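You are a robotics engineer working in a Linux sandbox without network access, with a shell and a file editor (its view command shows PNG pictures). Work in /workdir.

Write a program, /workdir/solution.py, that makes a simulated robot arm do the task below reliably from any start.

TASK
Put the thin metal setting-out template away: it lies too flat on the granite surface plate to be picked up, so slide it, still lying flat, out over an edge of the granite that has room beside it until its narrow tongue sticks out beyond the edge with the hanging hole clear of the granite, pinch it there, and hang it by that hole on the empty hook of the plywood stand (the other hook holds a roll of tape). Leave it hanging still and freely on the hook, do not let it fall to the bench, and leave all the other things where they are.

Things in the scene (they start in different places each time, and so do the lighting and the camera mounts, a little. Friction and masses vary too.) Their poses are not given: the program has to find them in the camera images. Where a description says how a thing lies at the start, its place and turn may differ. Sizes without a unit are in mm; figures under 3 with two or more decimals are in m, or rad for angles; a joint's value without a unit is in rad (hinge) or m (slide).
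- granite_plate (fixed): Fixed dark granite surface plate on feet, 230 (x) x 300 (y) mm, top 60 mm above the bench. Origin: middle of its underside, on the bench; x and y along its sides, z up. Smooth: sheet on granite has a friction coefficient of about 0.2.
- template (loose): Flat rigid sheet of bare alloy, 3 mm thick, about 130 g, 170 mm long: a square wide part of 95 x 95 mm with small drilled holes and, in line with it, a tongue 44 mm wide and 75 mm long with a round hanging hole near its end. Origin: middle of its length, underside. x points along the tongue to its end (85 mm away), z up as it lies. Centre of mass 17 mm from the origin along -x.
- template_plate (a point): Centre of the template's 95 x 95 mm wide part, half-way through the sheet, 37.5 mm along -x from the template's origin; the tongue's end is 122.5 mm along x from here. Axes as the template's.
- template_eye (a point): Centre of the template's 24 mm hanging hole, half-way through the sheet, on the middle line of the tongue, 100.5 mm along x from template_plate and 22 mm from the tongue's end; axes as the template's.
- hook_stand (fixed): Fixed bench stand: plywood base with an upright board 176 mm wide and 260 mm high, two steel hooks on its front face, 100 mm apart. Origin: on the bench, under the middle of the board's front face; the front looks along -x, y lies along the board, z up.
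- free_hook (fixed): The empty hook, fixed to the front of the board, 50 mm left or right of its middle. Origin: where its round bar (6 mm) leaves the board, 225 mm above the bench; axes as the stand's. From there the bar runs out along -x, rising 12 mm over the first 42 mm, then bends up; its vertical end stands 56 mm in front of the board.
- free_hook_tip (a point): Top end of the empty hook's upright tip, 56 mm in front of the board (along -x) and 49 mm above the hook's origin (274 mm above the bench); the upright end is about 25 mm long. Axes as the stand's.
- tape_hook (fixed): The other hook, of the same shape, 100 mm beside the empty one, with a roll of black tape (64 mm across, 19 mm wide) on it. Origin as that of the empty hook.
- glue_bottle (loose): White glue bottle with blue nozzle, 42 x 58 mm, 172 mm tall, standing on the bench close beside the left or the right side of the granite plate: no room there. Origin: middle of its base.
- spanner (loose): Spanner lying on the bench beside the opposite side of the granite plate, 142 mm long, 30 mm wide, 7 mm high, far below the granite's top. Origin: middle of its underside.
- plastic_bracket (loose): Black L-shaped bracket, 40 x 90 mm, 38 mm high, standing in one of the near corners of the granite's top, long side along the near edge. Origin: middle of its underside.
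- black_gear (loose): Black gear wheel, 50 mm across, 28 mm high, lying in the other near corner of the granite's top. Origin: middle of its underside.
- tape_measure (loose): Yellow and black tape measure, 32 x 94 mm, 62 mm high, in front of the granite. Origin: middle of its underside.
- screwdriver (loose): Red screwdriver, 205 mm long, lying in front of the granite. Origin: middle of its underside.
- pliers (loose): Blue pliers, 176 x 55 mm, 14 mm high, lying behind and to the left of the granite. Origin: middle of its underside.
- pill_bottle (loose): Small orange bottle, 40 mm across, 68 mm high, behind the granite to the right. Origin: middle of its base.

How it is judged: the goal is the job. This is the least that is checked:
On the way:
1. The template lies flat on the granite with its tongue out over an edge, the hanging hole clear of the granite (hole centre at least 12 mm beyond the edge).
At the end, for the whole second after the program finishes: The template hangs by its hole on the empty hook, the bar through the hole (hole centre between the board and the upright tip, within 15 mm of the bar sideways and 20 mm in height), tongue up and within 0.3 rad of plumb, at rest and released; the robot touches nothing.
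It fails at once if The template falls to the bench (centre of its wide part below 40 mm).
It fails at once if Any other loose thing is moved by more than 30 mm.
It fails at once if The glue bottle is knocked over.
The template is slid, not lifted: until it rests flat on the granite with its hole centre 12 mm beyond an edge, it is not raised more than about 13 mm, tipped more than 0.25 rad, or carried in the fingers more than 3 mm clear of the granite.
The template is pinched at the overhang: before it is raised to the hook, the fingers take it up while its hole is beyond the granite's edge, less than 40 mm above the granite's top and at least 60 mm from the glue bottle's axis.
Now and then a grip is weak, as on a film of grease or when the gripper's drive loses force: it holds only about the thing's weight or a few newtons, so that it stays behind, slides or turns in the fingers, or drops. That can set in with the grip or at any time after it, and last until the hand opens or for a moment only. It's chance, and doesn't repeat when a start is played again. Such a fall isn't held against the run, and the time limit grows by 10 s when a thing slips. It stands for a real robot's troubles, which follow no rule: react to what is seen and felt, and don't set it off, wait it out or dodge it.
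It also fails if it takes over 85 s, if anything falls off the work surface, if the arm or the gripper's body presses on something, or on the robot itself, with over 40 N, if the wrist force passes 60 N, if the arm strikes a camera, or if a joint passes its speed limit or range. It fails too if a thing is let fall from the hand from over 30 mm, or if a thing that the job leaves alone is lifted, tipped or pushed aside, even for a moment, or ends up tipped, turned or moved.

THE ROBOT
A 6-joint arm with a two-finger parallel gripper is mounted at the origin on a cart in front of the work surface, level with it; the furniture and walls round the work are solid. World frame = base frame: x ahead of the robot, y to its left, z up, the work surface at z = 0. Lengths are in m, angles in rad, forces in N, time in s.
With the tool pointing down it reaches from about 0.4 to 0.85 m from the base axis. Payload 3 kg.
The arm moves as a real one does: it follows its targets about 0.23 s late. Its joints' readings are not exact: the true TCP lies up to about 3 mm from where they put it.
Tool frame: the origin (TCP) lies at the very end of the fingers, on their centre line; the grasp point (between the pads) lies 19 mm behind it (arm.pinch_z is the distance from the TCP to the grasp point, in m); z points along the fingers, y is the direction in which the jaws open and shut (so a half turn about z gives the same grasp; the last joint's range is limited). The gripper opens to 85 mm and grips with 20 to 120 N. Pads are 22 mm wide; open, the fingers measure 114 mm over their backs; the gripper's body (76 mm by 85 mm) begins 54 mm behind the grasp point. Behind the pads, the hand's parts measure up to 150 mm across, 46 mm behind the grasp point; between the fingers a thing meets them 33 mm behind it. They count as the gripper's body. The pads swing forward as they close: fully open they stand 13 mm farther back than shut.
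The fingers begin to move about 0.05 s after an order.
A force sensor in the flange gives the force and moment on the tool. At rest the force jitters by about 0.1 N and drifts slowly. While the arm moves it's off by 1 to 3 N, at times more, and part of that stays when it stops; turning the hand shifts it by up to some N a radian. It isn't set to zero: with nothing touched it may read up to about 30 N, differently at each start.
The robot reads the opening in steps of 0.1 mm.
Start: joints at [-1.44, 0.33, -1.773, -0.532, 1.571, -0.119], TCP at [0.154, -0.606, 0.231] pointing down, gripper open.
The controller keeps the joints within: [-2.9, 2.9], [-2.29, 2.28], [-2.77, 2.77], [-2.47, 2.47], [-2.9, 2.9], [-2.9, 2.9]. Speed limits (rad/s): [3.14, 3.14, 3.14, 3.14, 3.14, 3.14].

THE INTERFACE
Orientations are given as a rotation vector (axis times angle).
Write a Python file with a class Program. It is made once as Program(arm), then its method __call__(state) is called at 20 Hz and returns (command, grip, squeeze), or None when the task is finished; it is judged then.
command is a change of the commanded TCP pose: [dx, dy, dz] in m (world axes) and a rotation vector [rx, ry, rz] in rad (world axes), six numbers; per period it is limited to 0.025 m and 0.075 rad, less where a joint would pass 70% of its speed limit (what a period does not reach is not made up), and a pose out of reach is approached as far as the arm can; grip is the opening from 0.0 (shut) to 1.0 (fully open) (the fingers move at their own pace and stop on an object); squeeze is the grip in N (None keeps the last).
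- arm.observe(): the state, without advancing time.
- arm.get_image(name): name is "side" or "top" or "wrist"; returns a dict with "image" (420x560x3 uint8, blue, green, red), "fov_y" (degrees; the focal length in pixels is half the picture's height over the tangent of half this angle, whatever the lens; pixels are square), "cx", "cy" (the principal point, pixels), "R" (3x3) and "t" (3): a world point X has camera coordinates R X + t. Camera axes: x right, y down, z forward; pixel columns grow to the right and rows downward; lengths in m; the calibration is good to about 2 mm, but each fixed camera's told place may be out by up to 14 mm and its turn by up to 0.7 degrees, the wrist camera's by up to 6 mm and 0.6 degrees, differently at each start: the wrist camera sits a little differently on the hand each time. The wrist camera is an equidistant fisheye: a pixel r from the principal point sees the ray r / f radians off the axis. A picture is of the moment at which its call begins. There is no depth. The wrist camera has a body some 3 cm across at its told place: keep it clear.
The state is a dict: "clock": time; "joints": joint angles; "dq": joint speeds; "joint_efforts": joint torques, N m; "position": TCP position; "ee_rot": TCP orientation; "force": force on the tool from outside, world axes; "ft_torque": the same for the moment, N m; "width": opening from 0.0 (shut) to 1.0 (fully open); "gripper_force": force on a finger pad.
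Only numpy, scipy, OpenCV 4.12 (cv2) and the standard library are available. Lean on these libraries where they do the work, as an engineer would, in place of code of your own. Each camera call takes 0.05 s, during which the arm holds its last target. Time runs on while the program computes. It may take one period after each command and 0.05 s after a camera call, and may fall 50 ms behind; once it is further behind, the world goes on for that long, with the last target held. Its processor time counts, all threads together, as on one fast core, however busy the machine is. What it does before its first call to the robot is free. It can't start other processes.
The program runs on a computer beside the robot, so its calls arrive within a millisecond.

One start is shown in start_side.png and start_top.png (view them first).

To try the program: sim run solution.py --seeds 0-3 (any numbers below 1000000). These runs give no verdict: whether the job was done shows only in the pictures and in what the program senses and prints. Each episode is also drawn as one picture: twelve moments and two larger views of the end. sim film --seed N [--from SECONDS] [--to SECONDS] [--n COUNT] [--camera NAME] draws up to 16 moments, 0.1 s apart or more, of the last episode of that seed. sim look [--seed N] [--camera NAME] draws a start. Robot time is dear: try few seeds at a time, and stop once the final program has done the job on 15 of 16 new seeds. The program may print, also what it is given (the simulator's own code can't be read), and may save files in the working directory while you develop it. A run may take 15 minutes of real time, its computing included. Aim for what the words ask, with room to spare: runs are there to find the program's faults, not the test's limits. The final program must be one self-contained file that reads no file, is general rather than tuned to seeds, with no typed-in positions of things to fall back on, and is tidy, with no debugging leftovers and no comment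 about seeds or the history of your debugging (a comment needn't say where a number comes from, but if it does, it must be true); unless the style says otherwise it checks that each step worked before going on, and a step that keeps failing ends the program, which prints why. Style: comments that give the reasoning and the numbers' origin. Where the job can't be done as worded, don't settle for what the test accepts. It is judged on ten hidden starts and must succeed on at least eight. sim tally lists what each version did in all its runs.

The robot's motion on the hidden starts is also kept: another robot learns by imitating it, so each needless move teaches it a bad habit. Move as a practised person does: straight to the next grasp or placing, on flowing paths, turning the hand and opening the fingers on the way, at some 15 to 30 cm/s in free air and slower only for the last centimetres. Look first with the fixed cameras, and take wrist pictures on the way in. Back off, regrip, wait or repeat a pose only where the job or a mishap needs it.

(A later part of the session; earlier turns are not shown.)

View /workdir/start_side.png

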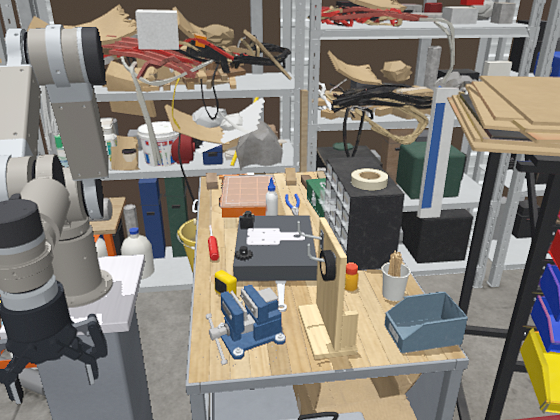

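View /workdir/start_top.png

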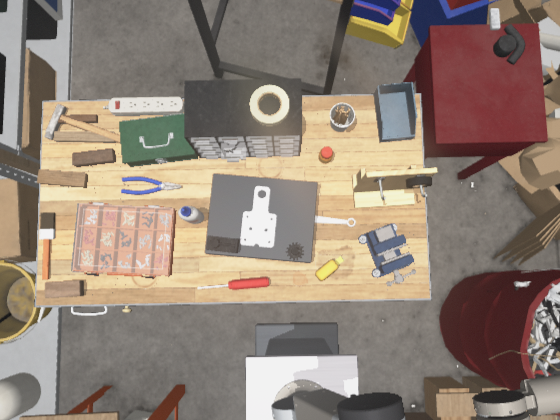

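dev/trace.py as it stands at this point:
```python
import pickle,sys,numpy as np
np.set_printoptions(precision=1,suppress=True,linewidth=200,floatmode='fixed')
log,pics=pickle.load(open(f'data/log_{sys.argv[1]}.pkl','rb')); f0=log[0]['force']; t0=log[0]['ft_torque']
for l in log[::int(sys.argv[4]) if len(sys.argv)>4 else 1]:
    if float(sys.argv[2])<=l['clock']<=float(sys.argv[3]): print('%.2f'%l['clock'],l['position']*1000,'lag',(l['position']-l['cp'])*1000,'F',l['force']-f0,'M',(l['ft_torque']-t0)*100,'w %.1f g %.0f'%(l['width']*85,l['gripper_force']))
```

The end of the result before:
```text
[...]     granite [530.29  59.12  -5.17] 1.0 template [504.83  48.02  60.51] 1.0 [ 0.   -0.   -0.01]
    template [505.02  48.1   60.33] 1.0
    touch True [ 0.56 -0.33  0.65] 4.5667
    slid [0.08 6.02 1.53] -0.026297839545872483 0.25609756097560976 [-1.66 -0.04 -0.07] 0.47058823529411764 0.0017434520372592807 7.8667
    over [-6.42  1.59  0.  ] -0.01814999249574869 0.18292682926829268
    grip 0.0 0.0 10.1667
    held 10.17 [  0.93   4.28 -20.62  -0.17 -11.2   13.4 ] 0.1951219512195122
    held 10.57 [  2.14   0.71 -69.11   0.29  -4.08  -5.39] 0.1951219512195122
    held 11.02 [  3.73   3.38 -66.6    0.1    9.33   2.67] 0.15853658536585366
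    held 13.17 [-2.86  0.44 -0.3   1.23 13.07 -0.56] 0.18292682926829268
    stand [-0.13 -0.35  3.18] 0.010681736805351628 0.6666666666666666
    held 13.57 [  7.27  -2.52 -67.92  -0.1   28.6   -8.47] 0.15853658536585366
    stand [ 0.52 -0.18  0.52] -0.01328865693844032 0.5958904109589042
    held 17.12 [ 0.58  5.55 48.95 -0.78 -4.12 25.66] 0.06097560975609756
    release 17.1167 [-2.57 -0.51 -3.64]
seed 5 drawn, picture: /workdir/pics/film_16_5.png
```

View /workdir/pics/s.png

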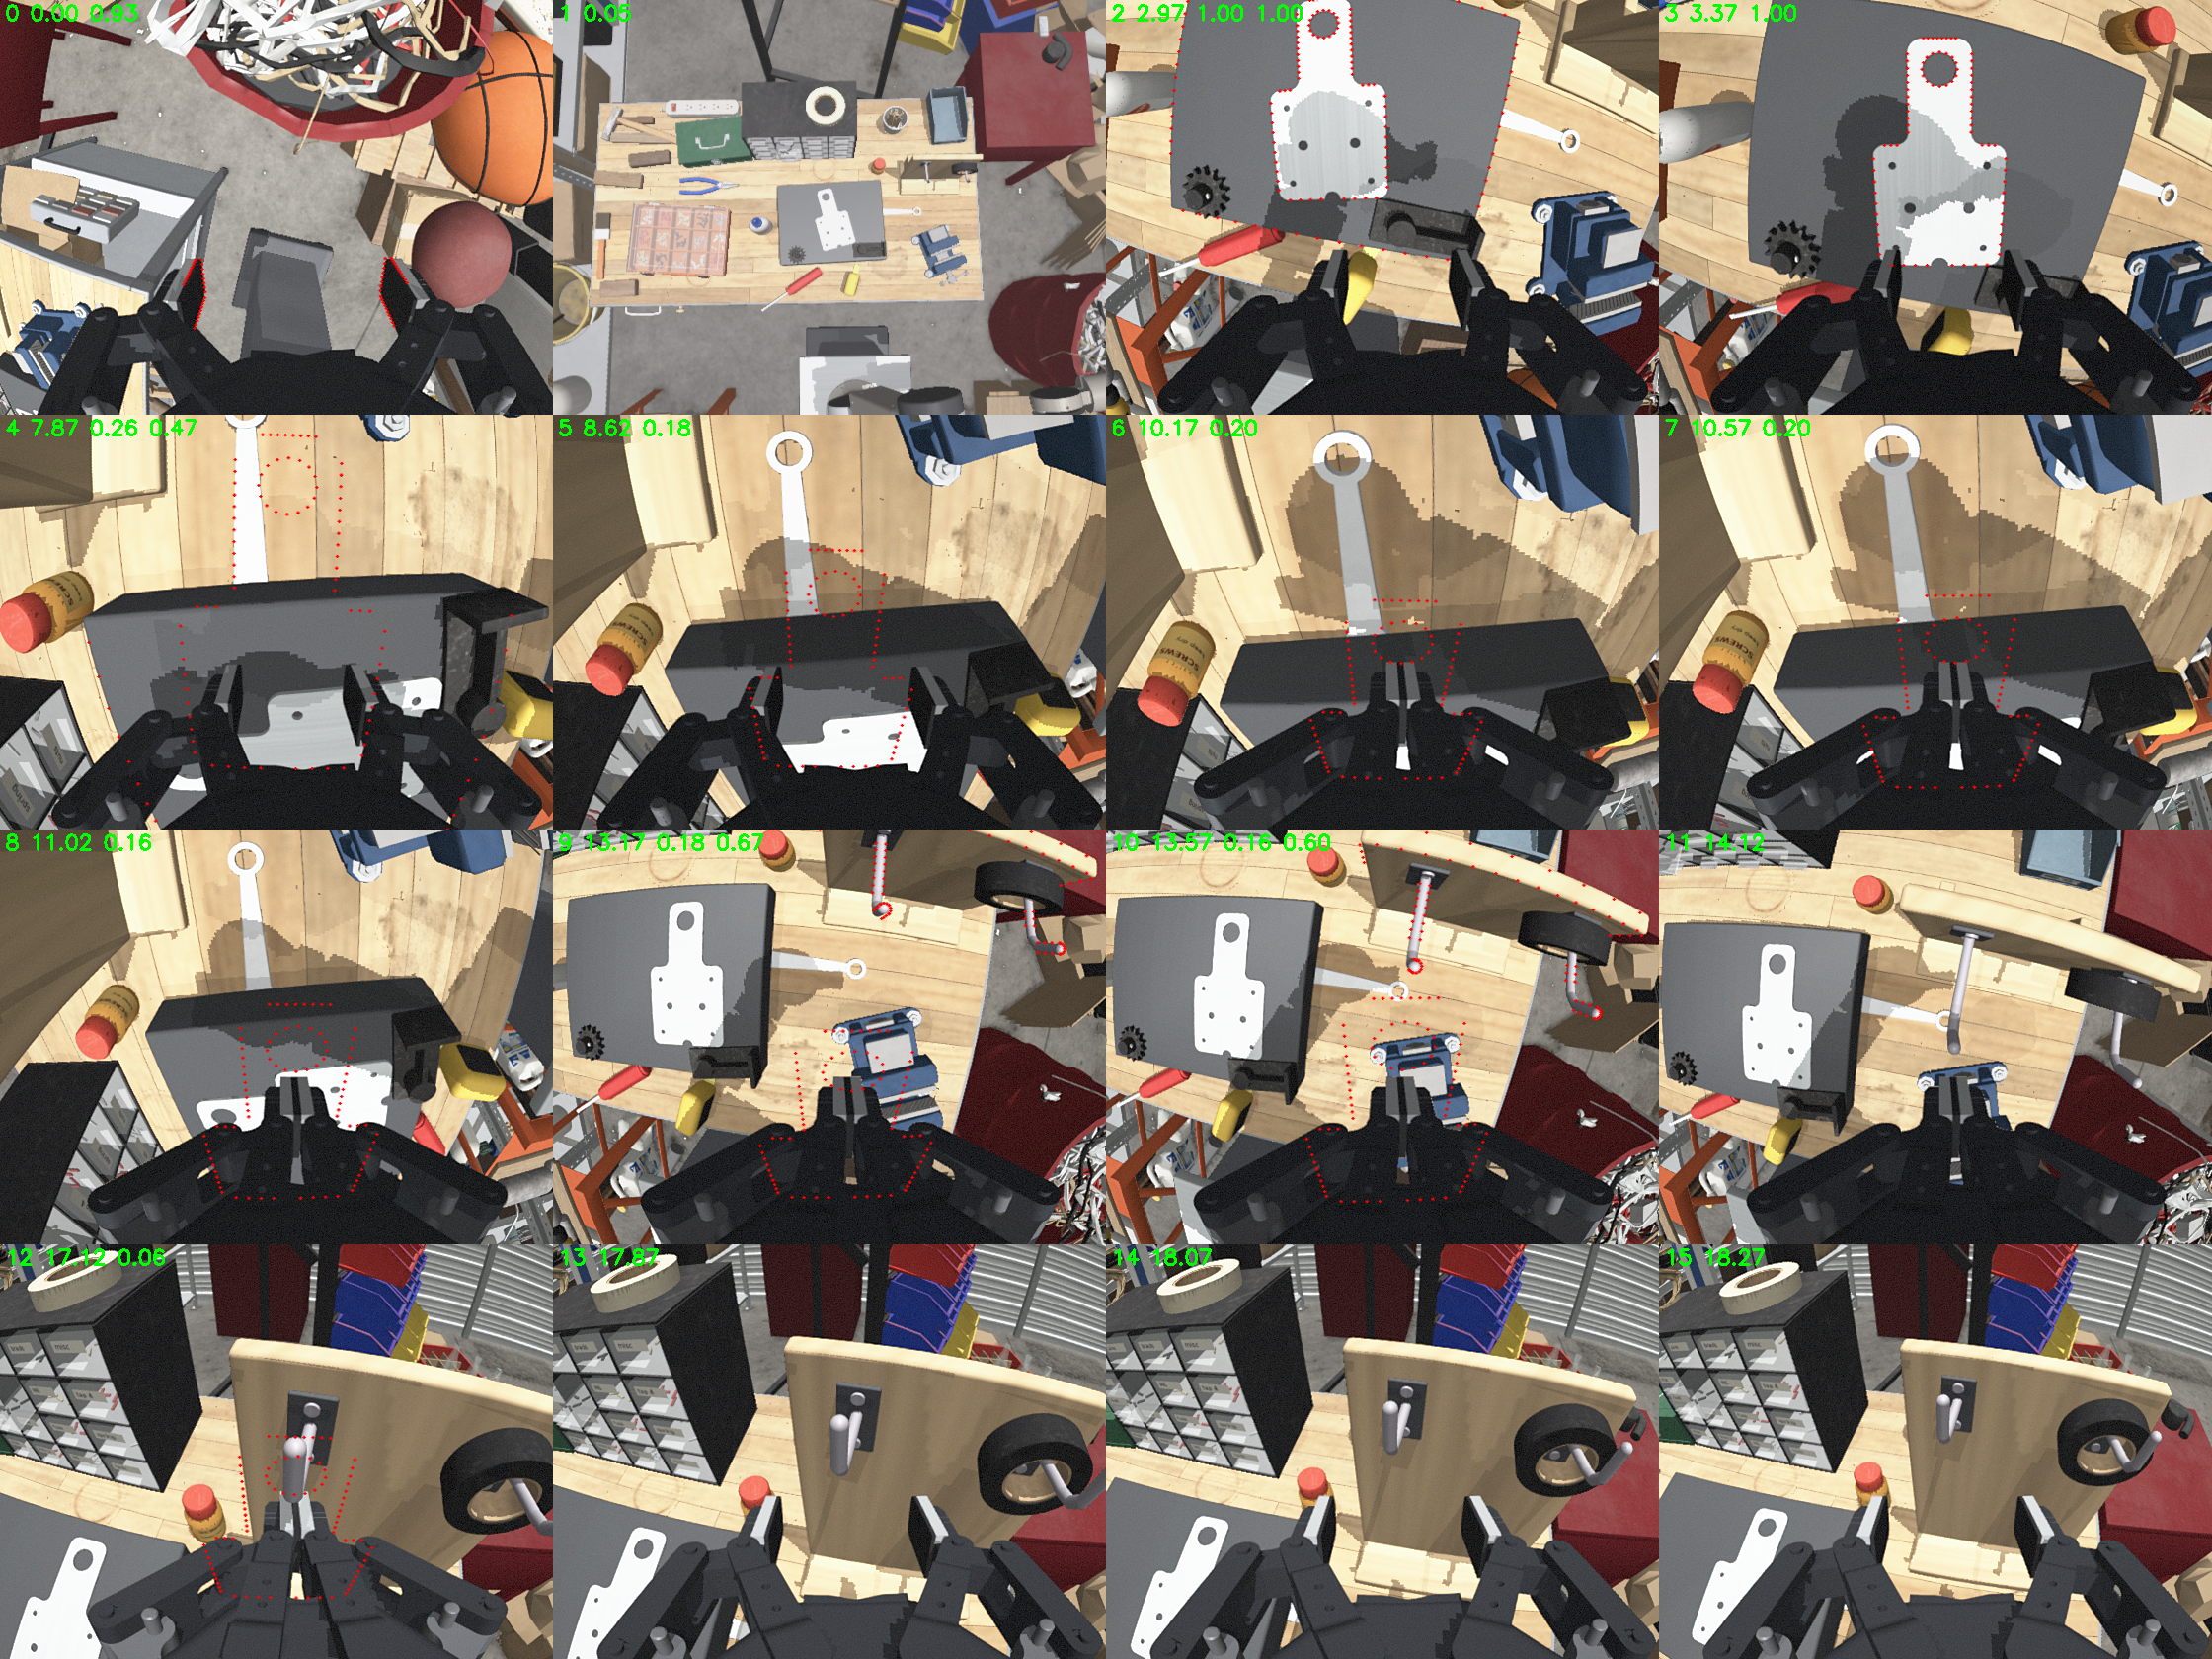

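```bash
cd /workdir; python3 dev/trace.py 5 3.8 8.1; python3 dev/trace.py 5 9.4 10.2
```

```text
3.82 [516.6  48.8  87.4] lag [ 1.9 -1.8 23.1] F [-0.9 -3.2 -0.5] M [-15.7  -1.0  64.2] w 50.0 g 0
3.87 [516.6  48.8  82.8] lag [ 1.9 -1.8 19.7] F [-0.6 -3.2  0.1] M [-12.5  -0.2  64.4] w 50.0 g 0
3.92 [516.6  48.8  78.9] lag [ 1.9 -1.8 16.4] F [-0.6 -3.5 -0.7] M [-19.5  -6.1  62.9] w 50.0 g 0
3.97 [516.5  49.0  75.3] lag [ 1.8 -1.6 13.4] F [-1.2 -2.6  1.3] M [-9.2  3.0 63.8] w 50.0 g 0
4.02 [516.2  49.2  72.1] lag [ 1.5 -1.4 10.8] F [-0.2 -2.7  0.4] M [-13.2  -1.5  61.6] w 50.0 g 0
4.07 [515.9  49.4  69.4] lag [ 1.2 -1.2  8.7] F [-1.1 -2.7  0.4] M [-15.0  -0.0  64.9] w 50.0 g 0
4.12 [515.6  49.6  67.4] lag [ 0.9 -1.0  7.2] F [-1.0 -3.2  0.5] M [-17.2  -1.6  64.4] w 50.0 g 0
4.17 [515.4  49.8  65.7] lag [ 0.7 -0.8  6.2] F [-1.2 -3.0  0.5] M [-15.4  -0.9  63.4] w 50.0 g 0
4.22 [515.3  49.9  64.4] lag [ 0.6 -0.7  5.5] F [-0.6 -3.5  0.3] M [-16.5  -4.5  62.5] w 50.0 g 0
4.27 [515.1  50.0  63.3] lag [ 0.4 -0.5  4.9] F [-0.7 -2.8  0.3] M [-15.7  -3.0  60.2] w 50.0 g 0
4.32 [515.0  50.1  62.3] lag [ 0.3 -0.5  4.6] F [-1.0 -3.2  0.2] M [-14.2  -3.9  62.8] w 50.0 g 0
4.37 [515.0  50.2  61.5] lag [ 0.3 -0.4  4.3] F [-0.6 -2.9  0.9] M [-14.6  -1.8  63.4] w 50.0 g 0
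4.42 [514.9  50.2  60.7] lag [ 0.2 -0.4  4.2] F [-0.2 -2.9  1.3] M [-13.1  -2.9  61.2] w 50.0 g 0
4.47 [514.9  50.2  60.0] lag [ 0.2 -0.3  4.1] F [-1.0 -2.1  1.2] M [-9.8  1.5 60.1] w 50.0 g 0
4.52 [514.9  50.3  59.4] lag [ 0.1 -0.3  4.0] F [-0.7 -2.7  1.4] M [-15.6  -6.5  63.1] w 50.0 g 0
4.57 [515.3  50.2  59.3] lag [ 0.6 -0.3  0.3] F [-3.1 -3.0 13.5] M [-25.1  47.4  64.6] w 50.0 g 6
4.62 [515.7  50.2  59.2] lag [ 1.0 -0.3  0.1] F [-4.8 -3.0 22.4] M [-15.1  82.9  65.2] w 50.0 g 11
4.67 [516.0  50.2  59.2] lag [ 1.3 -0.4 -0.0] F [-4.8 -2.6 22.3] M [-7.4 82.1 63.3] w 50.0 g 11
4.72 [516.0  50.2  59.2] lag [ 1.2 -0.4 -0.2] F [-4.7 -3.1 21.4] M [-12.8  79.9  65.1] w 50.0 g 10
4.77 [516.0  50.2  59.2] lag [ 1.3 -0.4 -0.3] F [-5.0 -3.3 21.3] M [-10.6  80.3  66.0] w 50.0 g 10
4.82 [516.0  50.2  59.2] lag [ 1.3 -0.4 -0.4] F [-4.8 -2.9 21.2] M [-10.1  79.8  67.3] w 50.0 g 10
4.87 [516.0  50.2  59.2] lag [ 1.3 -0.4 -0.5] F [-4.9 -3.2 21.3] M [-10.7  80.3  64.0] w 50.0 g 10
4.92 [516.0  50.2  59.2] lag [ 1.3 -0.4 -0.6] F [-4.7 -3.1 21.6] M [-10.7  82.5  65.7] w 50.0 g 10
4.97 [516.0  50.2  59.2] lag [ 1.3 -0.4 -0.7] F [-4.8 -3.0 21.6] M [-9.0 79.8 64.6] w 50.0 g 10
5.02 [516.0  50.2  59.2] lag [ 1.3 -0.4 -0.8] F [-4.5 -3.0 21.3] M [-8.8 81.6 62.9] w 50.0 g 10
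5.07 [516.0  50.2  59.2] lag [ 0.6 -0.4 -1.0] F [-4.9 -3.2 21.6] M [-9.3 81.7 63.7] w 50.0 g 10
5.12 [516.0  50.2  59.2] lag [-0.6 -0.6 -1.1] F [-4.9 -3.0 21.4] M [-10.4  82.1  63.3] w 50.0 g 10
5.17 [516.0  50.2  59.2] lag [-2.4 -0.9 -1.3] F [-4.8 -3.0 21.4] M [-8.6 79.7 65.2] w 50.0 g 10
5.22 [515.9  50.2  59.2] lag [-4.9 -1.3 -1.4] F [ 1.5 -2.8 20.2] M [ -6.6 -42.3  77.6] w 50.0 g 10
5.27 [515.7  50.2  59.2] lag [-8.1 -1.8 -1.6] F [ 0.6 -2.2 26.5] M [ -4.9 -31.2  83.4] w 50.0 g 13
5.32 [515.7  50.3  59.1] lag [-11.3  -2.2  -2.0] F [-3.0 -3.8 34.1] M [-36.8  36.5  89.9] w 50.0 g 17
5.37 [516.3  50.6  59.2] lag [-13.5  -2.1  -2.2] F [-4.3 -3.6 27.5] M [-35.4  57.9  80.9] w 50.0 g 14
5.42 [517.3  51.0  59.3] lag [-14.8  -1.8  -2.1] F [-2.7 -3.5 13.4] M [-49.2  37.1  63.0] w 50.0 g 7
5.47 [518.7  51.4  59.4] lag [-15.2  -1.4  -1.9] F [-1.5 -3.1 -0.8] M [-21.2  -0.6  61.4] w 50.0 g 0
5.52 [520.9  51.7  60.1] lag [-14.5  -0.9  -1.1] F [-1.7 -2.5 -0.0] M [-14.1  -0.5  59.4] w 50.0 g 0
5.57 [523.4  52.0  60.5] lag [-12.9  -0.0  -0.6] F [-1.1 -3.2 -0.5] M [-18.0  -2.3  56.8] w 50.0 g 0
5.62 [525.8  52.2  60.7] lag [-11.4   0.9  -0.3] F [-1.3 -3.0 -0.7] M [-19.6  -1.1  57.4] w 50.0 g 0
5.67 [527.8  52.3  60.8] lag [-10.2   1.9  -0.1] F [-1.5 -2.7 -0.6] M [-16.0  -1.4  56.1] w 50.0 g 0
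5.72 [529.6  52.3  60.8] lag [-9.1  3.0  0.0] F [-1.5 -1.9  0.6] M [-13.7   0.0  51.9] w 50.0 g 0
5.77 [531.1  52.2  60.8] lag [-8.5  4.5  0.1] F [-1.7 -2.1  0.1] M [-13.2   2.6  51.9] w 50.0 g 0
5.82 [532.4  52.2  60.7] lag [-8.2  6.4  0.1] F [-1.5 -2.6  1.5] M [-11.6   1.2  49.4] w 50.0 g 0
5.87 [533.5  52.1  60.7] lag [-8.3  8.5  0.1] F [-1.6 -1.9  0.4] M [-10.4   0.4  46.3] w 50.0 g 0
5.92 [534.4  52.1  60.6] lag [-8.5 10.8  0.1] F [-1.9 -2.2  0.5] M [-11.2   2.1  45.8] w 50.0 g 0
5.97 [535.3  52.1  60.5] lag [-8.8 13.3  0.1] F [-1.6 -2.0  0.4] M [-10.1  -0.2  42.0] w 50.0 g 0
6.02 [536.3  51.6  60.4] lag [-9.2 15.6  0.1] F [-1.7 -1.0 -0.5] M [-7.0  5.9 42.9] w 50.0 g 0
6.07 [537.3  50.4  60.3] lag [-9.3 17.1  0.2] F [-1.0 -2.5  0.3] M [-11.0   2.3  40.0] w 50.0 g 0
6.12 [538.4  48.7  60.2] lag [-9.2 18.1  0.2] F [-0.9 -1.1 -1.0] M [-9.9 -0.4 36.7] w 50.0 g 0
6.17 [539.6  46.6  60.1] lag [-8.8 19.0  0.2] F [-1.1 -1.0  0.1] M [-6.2  3.2 35.0] w 50.0 g 0
6.22 [540.8  44.4  60.0] lag [-8.3 19.6  0.2] F [-1.2 -1.5  0.1] M [-11.3  -0.6  33.4] w 50.0 g 0
6.27 [541.9  41.9  59.9] lag [-7.8 20.2  0.2] F [-1.2 -0.1 -1.1] M [-8.1  0.6 32.5] w 50.0 g 0
6.32 [543.0  39.4  59.8] lag [-7.2 20.9  0.2] F [-1.8 -0.3 -0.2] M [-1.3  1.5 28.9] w 50.0 g 0
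6.37 [544.0  36.7  59.7] lag [-6.4 21.9  0.2] F [-0.6 -0.7 -0.5] M [-6.9  2.0 25.8] w 50.0 g 0
6.42 [544.9  33.9  59.6] lag [-5.7 22.9  0.2] F [-0.7  0.1  0.0] M [ 1.4  4.3 26.3] w 50.0 g 0
6.47 [545.7  31.0  59.5] lag [-4.9 24.1  0.2] F [-0.5 -0.9  0.7] M [ 1.4  2.7 21.8] w 50.0 g 1
6.52 [546.4  28.0  59.5] lag [-4.0 25.4  0.3] F [-0.5 -0.1  1.8] M [ 8.2  4.6 21.5] w 50.0 g 1
6.57 [547.1  24.7  59.5] lag [-3.1 26.7  0.3] F [-0.3  0.2  2.5] M [ 8.5  5.9 16.8] w 50.0 g 1
6.62 [547.5  21.2  59.5] lag [-2.1 27.8  0.4] F [-0.0  0.8  2.8] M [ 8.8  6.1 14.7] w 50.0 g 2
6.67 [547.9  17.5  59.5] lag [-1.2 28.7  0.4] F [1.1 1.3 5.0] M [14.4  4.4 10.2] w 50.0 g 2
6.72 [548.0  13.5  59.5] lag [-0.2 29.5  0.4] F [-0.8  0.7  6.7] M [16.6 12.4 13.8] w 50.0 g 3
6.77 [548.1   9.4  59.4] lag [ 0.7 30.0  0.4] F [-1.2  0.6  6.1] M [19.6 10.9 10.2] w 50.0 g 3
6.82 [548.1   5.0  59.4] lag [ 1.7 30.3  0.5] F [-0.3  1.2  5.7] M [18.0 12.1  6.5] w 50.0 g 3
6.87 [548.2   0.5  59.4] lag [ 2.7 30.5  0.5] F [-0.3  1.9  5.0] M [20.1 15.4  7.3] w 50.0 g 3
6.92 [548.2  -4.0  59.4] lag [ 3.8 30.6  0.6] F [0.4 1.3 5.1] M [20.8  9.6  0.6] w 50.0 g 3
6.97 [548.1  -8.7  59.4] lag [ 4.8 30.6  0.6] F [0.2 1.5 4.7] M [22.2 10.7  1.0] w 50.0 g 3
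7.02 [548.0 -13.4  59.4] lag [ 5.8 30.5  0.7] F [1.0 0.8 4.7] M [17.6 12.7 -1.3] w 50.0 g 3
7.07 [547.5 -18.1  59.2] lag [ 6.2 29.7  0.4] F [ 0.5  2.5 13.0] M [47.0 25.1 -6.4] w 50.0 g 7
7.12 [546.8 -22.6  59.0] lag [ 6.3 28.2  0.1] F [-0.2  3.2 20.2] M [ 77.1  46.2 -11.1] w 50.0 g 10
7.17 [546.1 -27.2  58.9] lag [ 6.2 25.9 -0.2] F [ 0.4  5.6 24.5] M [ 96.1  46.6 -12.4] w 50.0 g 12
7.22 [545.4 -31.6  58.7] lag [ 5.9 23.1 -0.5] F [ 1.5  5.3 28.8] M [115.0  59.2 -16.2] w 50.0 g 14
7.27 [544.7 -35.6  58.6] lag [ 5.4 19.8 -0.9] F [ 2.5  5.5 33.4] M [135.7  67.4 -22.2] w 50.0 g 17
7.32 [544.1 -39.2  58.5] lag [ 4.7 16.2 -1.2] F [ 2.0  7.4 36.7] M [155.7  67.2 -22.4] w 50.0 g 18
7.37 [543.4 -42.2  58.5] lag [ 4.0 13.2 -1.4] F [ 2.9  6.5 33.3] M [144.4  55.6 -20.6] w 50.0 g 17
7.42 [542.7 -44.7  58.5] lag [ 3.3 10.8 -1.7] F [ 1.6  5.3 32.5] M [123.9  55.5 -15.4] w 50.0 g 16
7.47 [542.2 -46.4  58.6] lag [ 2.8  9.0 -1.8] F [ 2.9  5.9 29.9] M [138.7  43.7 -18.0] w 50.0 g 15
7.52 [541.8 -47.7  58.6] lag [ 2.4  7.8 -1.9] F [ 2.7  5.8 26.4] M [124.9  34.1 -16.8] w 50.0 g 13
7.57 [541.5 -48.5  58.7] lag [ 2.1  6.9 -2.0] F [ 2.2  2.8 23.8] M [ 84.4  35.1 -18.1] w 50.0 g 12
7.62 [541.2 -49.1  58.8] lag [ 1.9  6.3 -2.0] F [ 2.2  3.4 20.4] M [ 96.3  23.3 -18.3] w 50.0 g 10
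7.67 [541.1 -49.5  58.9] lag [ 1.7  5.9 -2.0] F [ 2.2  3.6 17.7] M [ 82.5  19.2 -15.8] w 50.0 g 9
7.72 [540.9 -49.8  59.0] lag [ 1.6  5.7 -2.0] F [ 1.9  2.8 15.2] M [ 69.9  13.0 -16.4] w 50.0 g 8
7.77 [540.8 -50.0  59.0] lag [ 1.5  5.5 -2.0] F [ 2.5  2.7 13.4] M [ 63.9   2.9 -15.5] w 50.0 g 7
7.82 [540.8 -50.1  59.1] lag [ 1.4  5.3 -1.9] F [ 2.0  2.3 11.0] M [ 54.0   4.0 -13.1] w 50.0 g 6
7.87 [540.7 -50.2  59.1] lag [ 1.4  5.2 -4.3] F [1.9 1.5 9.7] M [ 41.4   6.5 -12.3] w 50.0 g 5
7.97 [540.6 -50.3  59.2] lag [ 1.3  5.1 -6.8] F [2.3 1.9 8.0] M [ 42.8  -3.4 -12.0] w 50.0 g 4
8.02 [540.6 -50.4  59.4] lag [ 1.2  6.5 -9.4] F [1.6 1.2 4.4] M [21.2  1.2 -9.3] w 50.0 g 2
8.07 [540.4 -50.5  59.8] lag [  0.9   9.2 -12.1] F [ 1.3  0.3 -0.1] M [ 5.6 -5.5 -7.6] w 50.0 g 0
9.42 [ 544.3 -102.6   53.5] lag [ 0.2 -3.4  2.6] F [ 1.1 -1.9  0.7] M [-22.8   0.7 -24.0] w 62.0 g 0
9.47 [ 544.2 -101.7   52.8] lag [ 0.2 -2.5  2.0] F [ 0.8 -2.1  0.4] M [-25.5   0.8 -24.8] w 62.0 g 0
9.52 [ 544.2 -101.1   52.4] lag [ 0.2 -1.9  1.5] F [ 0.7 -2.9  0.8] M [-24.0   0.3 -25.6] w 62.0 g 0
9.57 [ 544.2 -100.6   52.1] lag [ 0.2 -1.4  1.2] F [ 0.8 -2.6  0.8] M [-25.6   1.8 -26.3] w 62.0 g 0
9.62 [ 544.2 -100.2   51.9] lag [ 0.2 -1.1  1.0] F [ 0.9 -2.6  1.5] M [-20.8  -2.5 -25.3] w 62.0 g 0
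9.67 [ 544.2 -100.0   51.8] lag [ 0.2 -0.8  0.9] F [ 1.3 -2.4  1.1] M [-23.2  -3.5 -24.2] w 56.2 g 0
9.72 [544.2 -99.8  51.7] lag [ 0.1 -0.6  0.8] F [ 1.3 -2.2  0.9] M [-24.5   0.0 -22.6] w 48.9 g 0
9.77 [544.2 -99.8  51.6] lag [ 0.1 -0.6  0.8] F [ 0.4 -4.3  2.0] M [-45.4  12.0 -15.9] w 41.4 g 1
9.82 [544.2 -99.8  51.7] lag [ 0.2 -0.6  0.8] F [-0.1 -5.0  2.4] M [-59.6  19.7  -8.6] w 34.0 g 2
9.87 [544.2 -99.8  51.6] lag [ 0.2 -0.6  0.8] F [ 0.3 -4.6  1.6] M [-65.0  14.4 -12.6] w 26.4 g 1
9.92 [544.1 -99.7  51.5] lag [ 0.1 -0.6  0.7] F [ 0.8 -3.3  0.9] M [-45.0   4.6 -20.6] w 18.9 g 1
9.97 [544.0 -99.7  51.5] lag [ 0.0 -0.5  0.6] F [ 1.3 -2.7  0.4] M [-26.2   1.7 -24.7] w 11.5 g 0
10.02 [544.0 -99.7  51.4] lag [-0.0 -0.5  0.6] F [ 1.5 -2.3  0.6] M [-24.2  -2.1 -27.9] w 3.9 g 0
10.07 [544.0 -99.7  51.4] lag [-0.0 -0.5  0.5] F [ 1.5 -2.2  0.7] M [-23.6  -2.4 -25.6] w 0.1 g 0
10.12 [544.0 -99.7  51.4] lag [-0.0 -0.5  0.5] F [ 1.6 -2.3  0.7] M [-24.5  -1.5 -26.6] w 0.0 g 0
10.17 [544.0 -99.7  51.4] lag [-0.0 -0.5 -3.2] F [ 1.5 -2.4  0.5] M [-25.8  -2.4 -26.7] w 0.0 g 0
```

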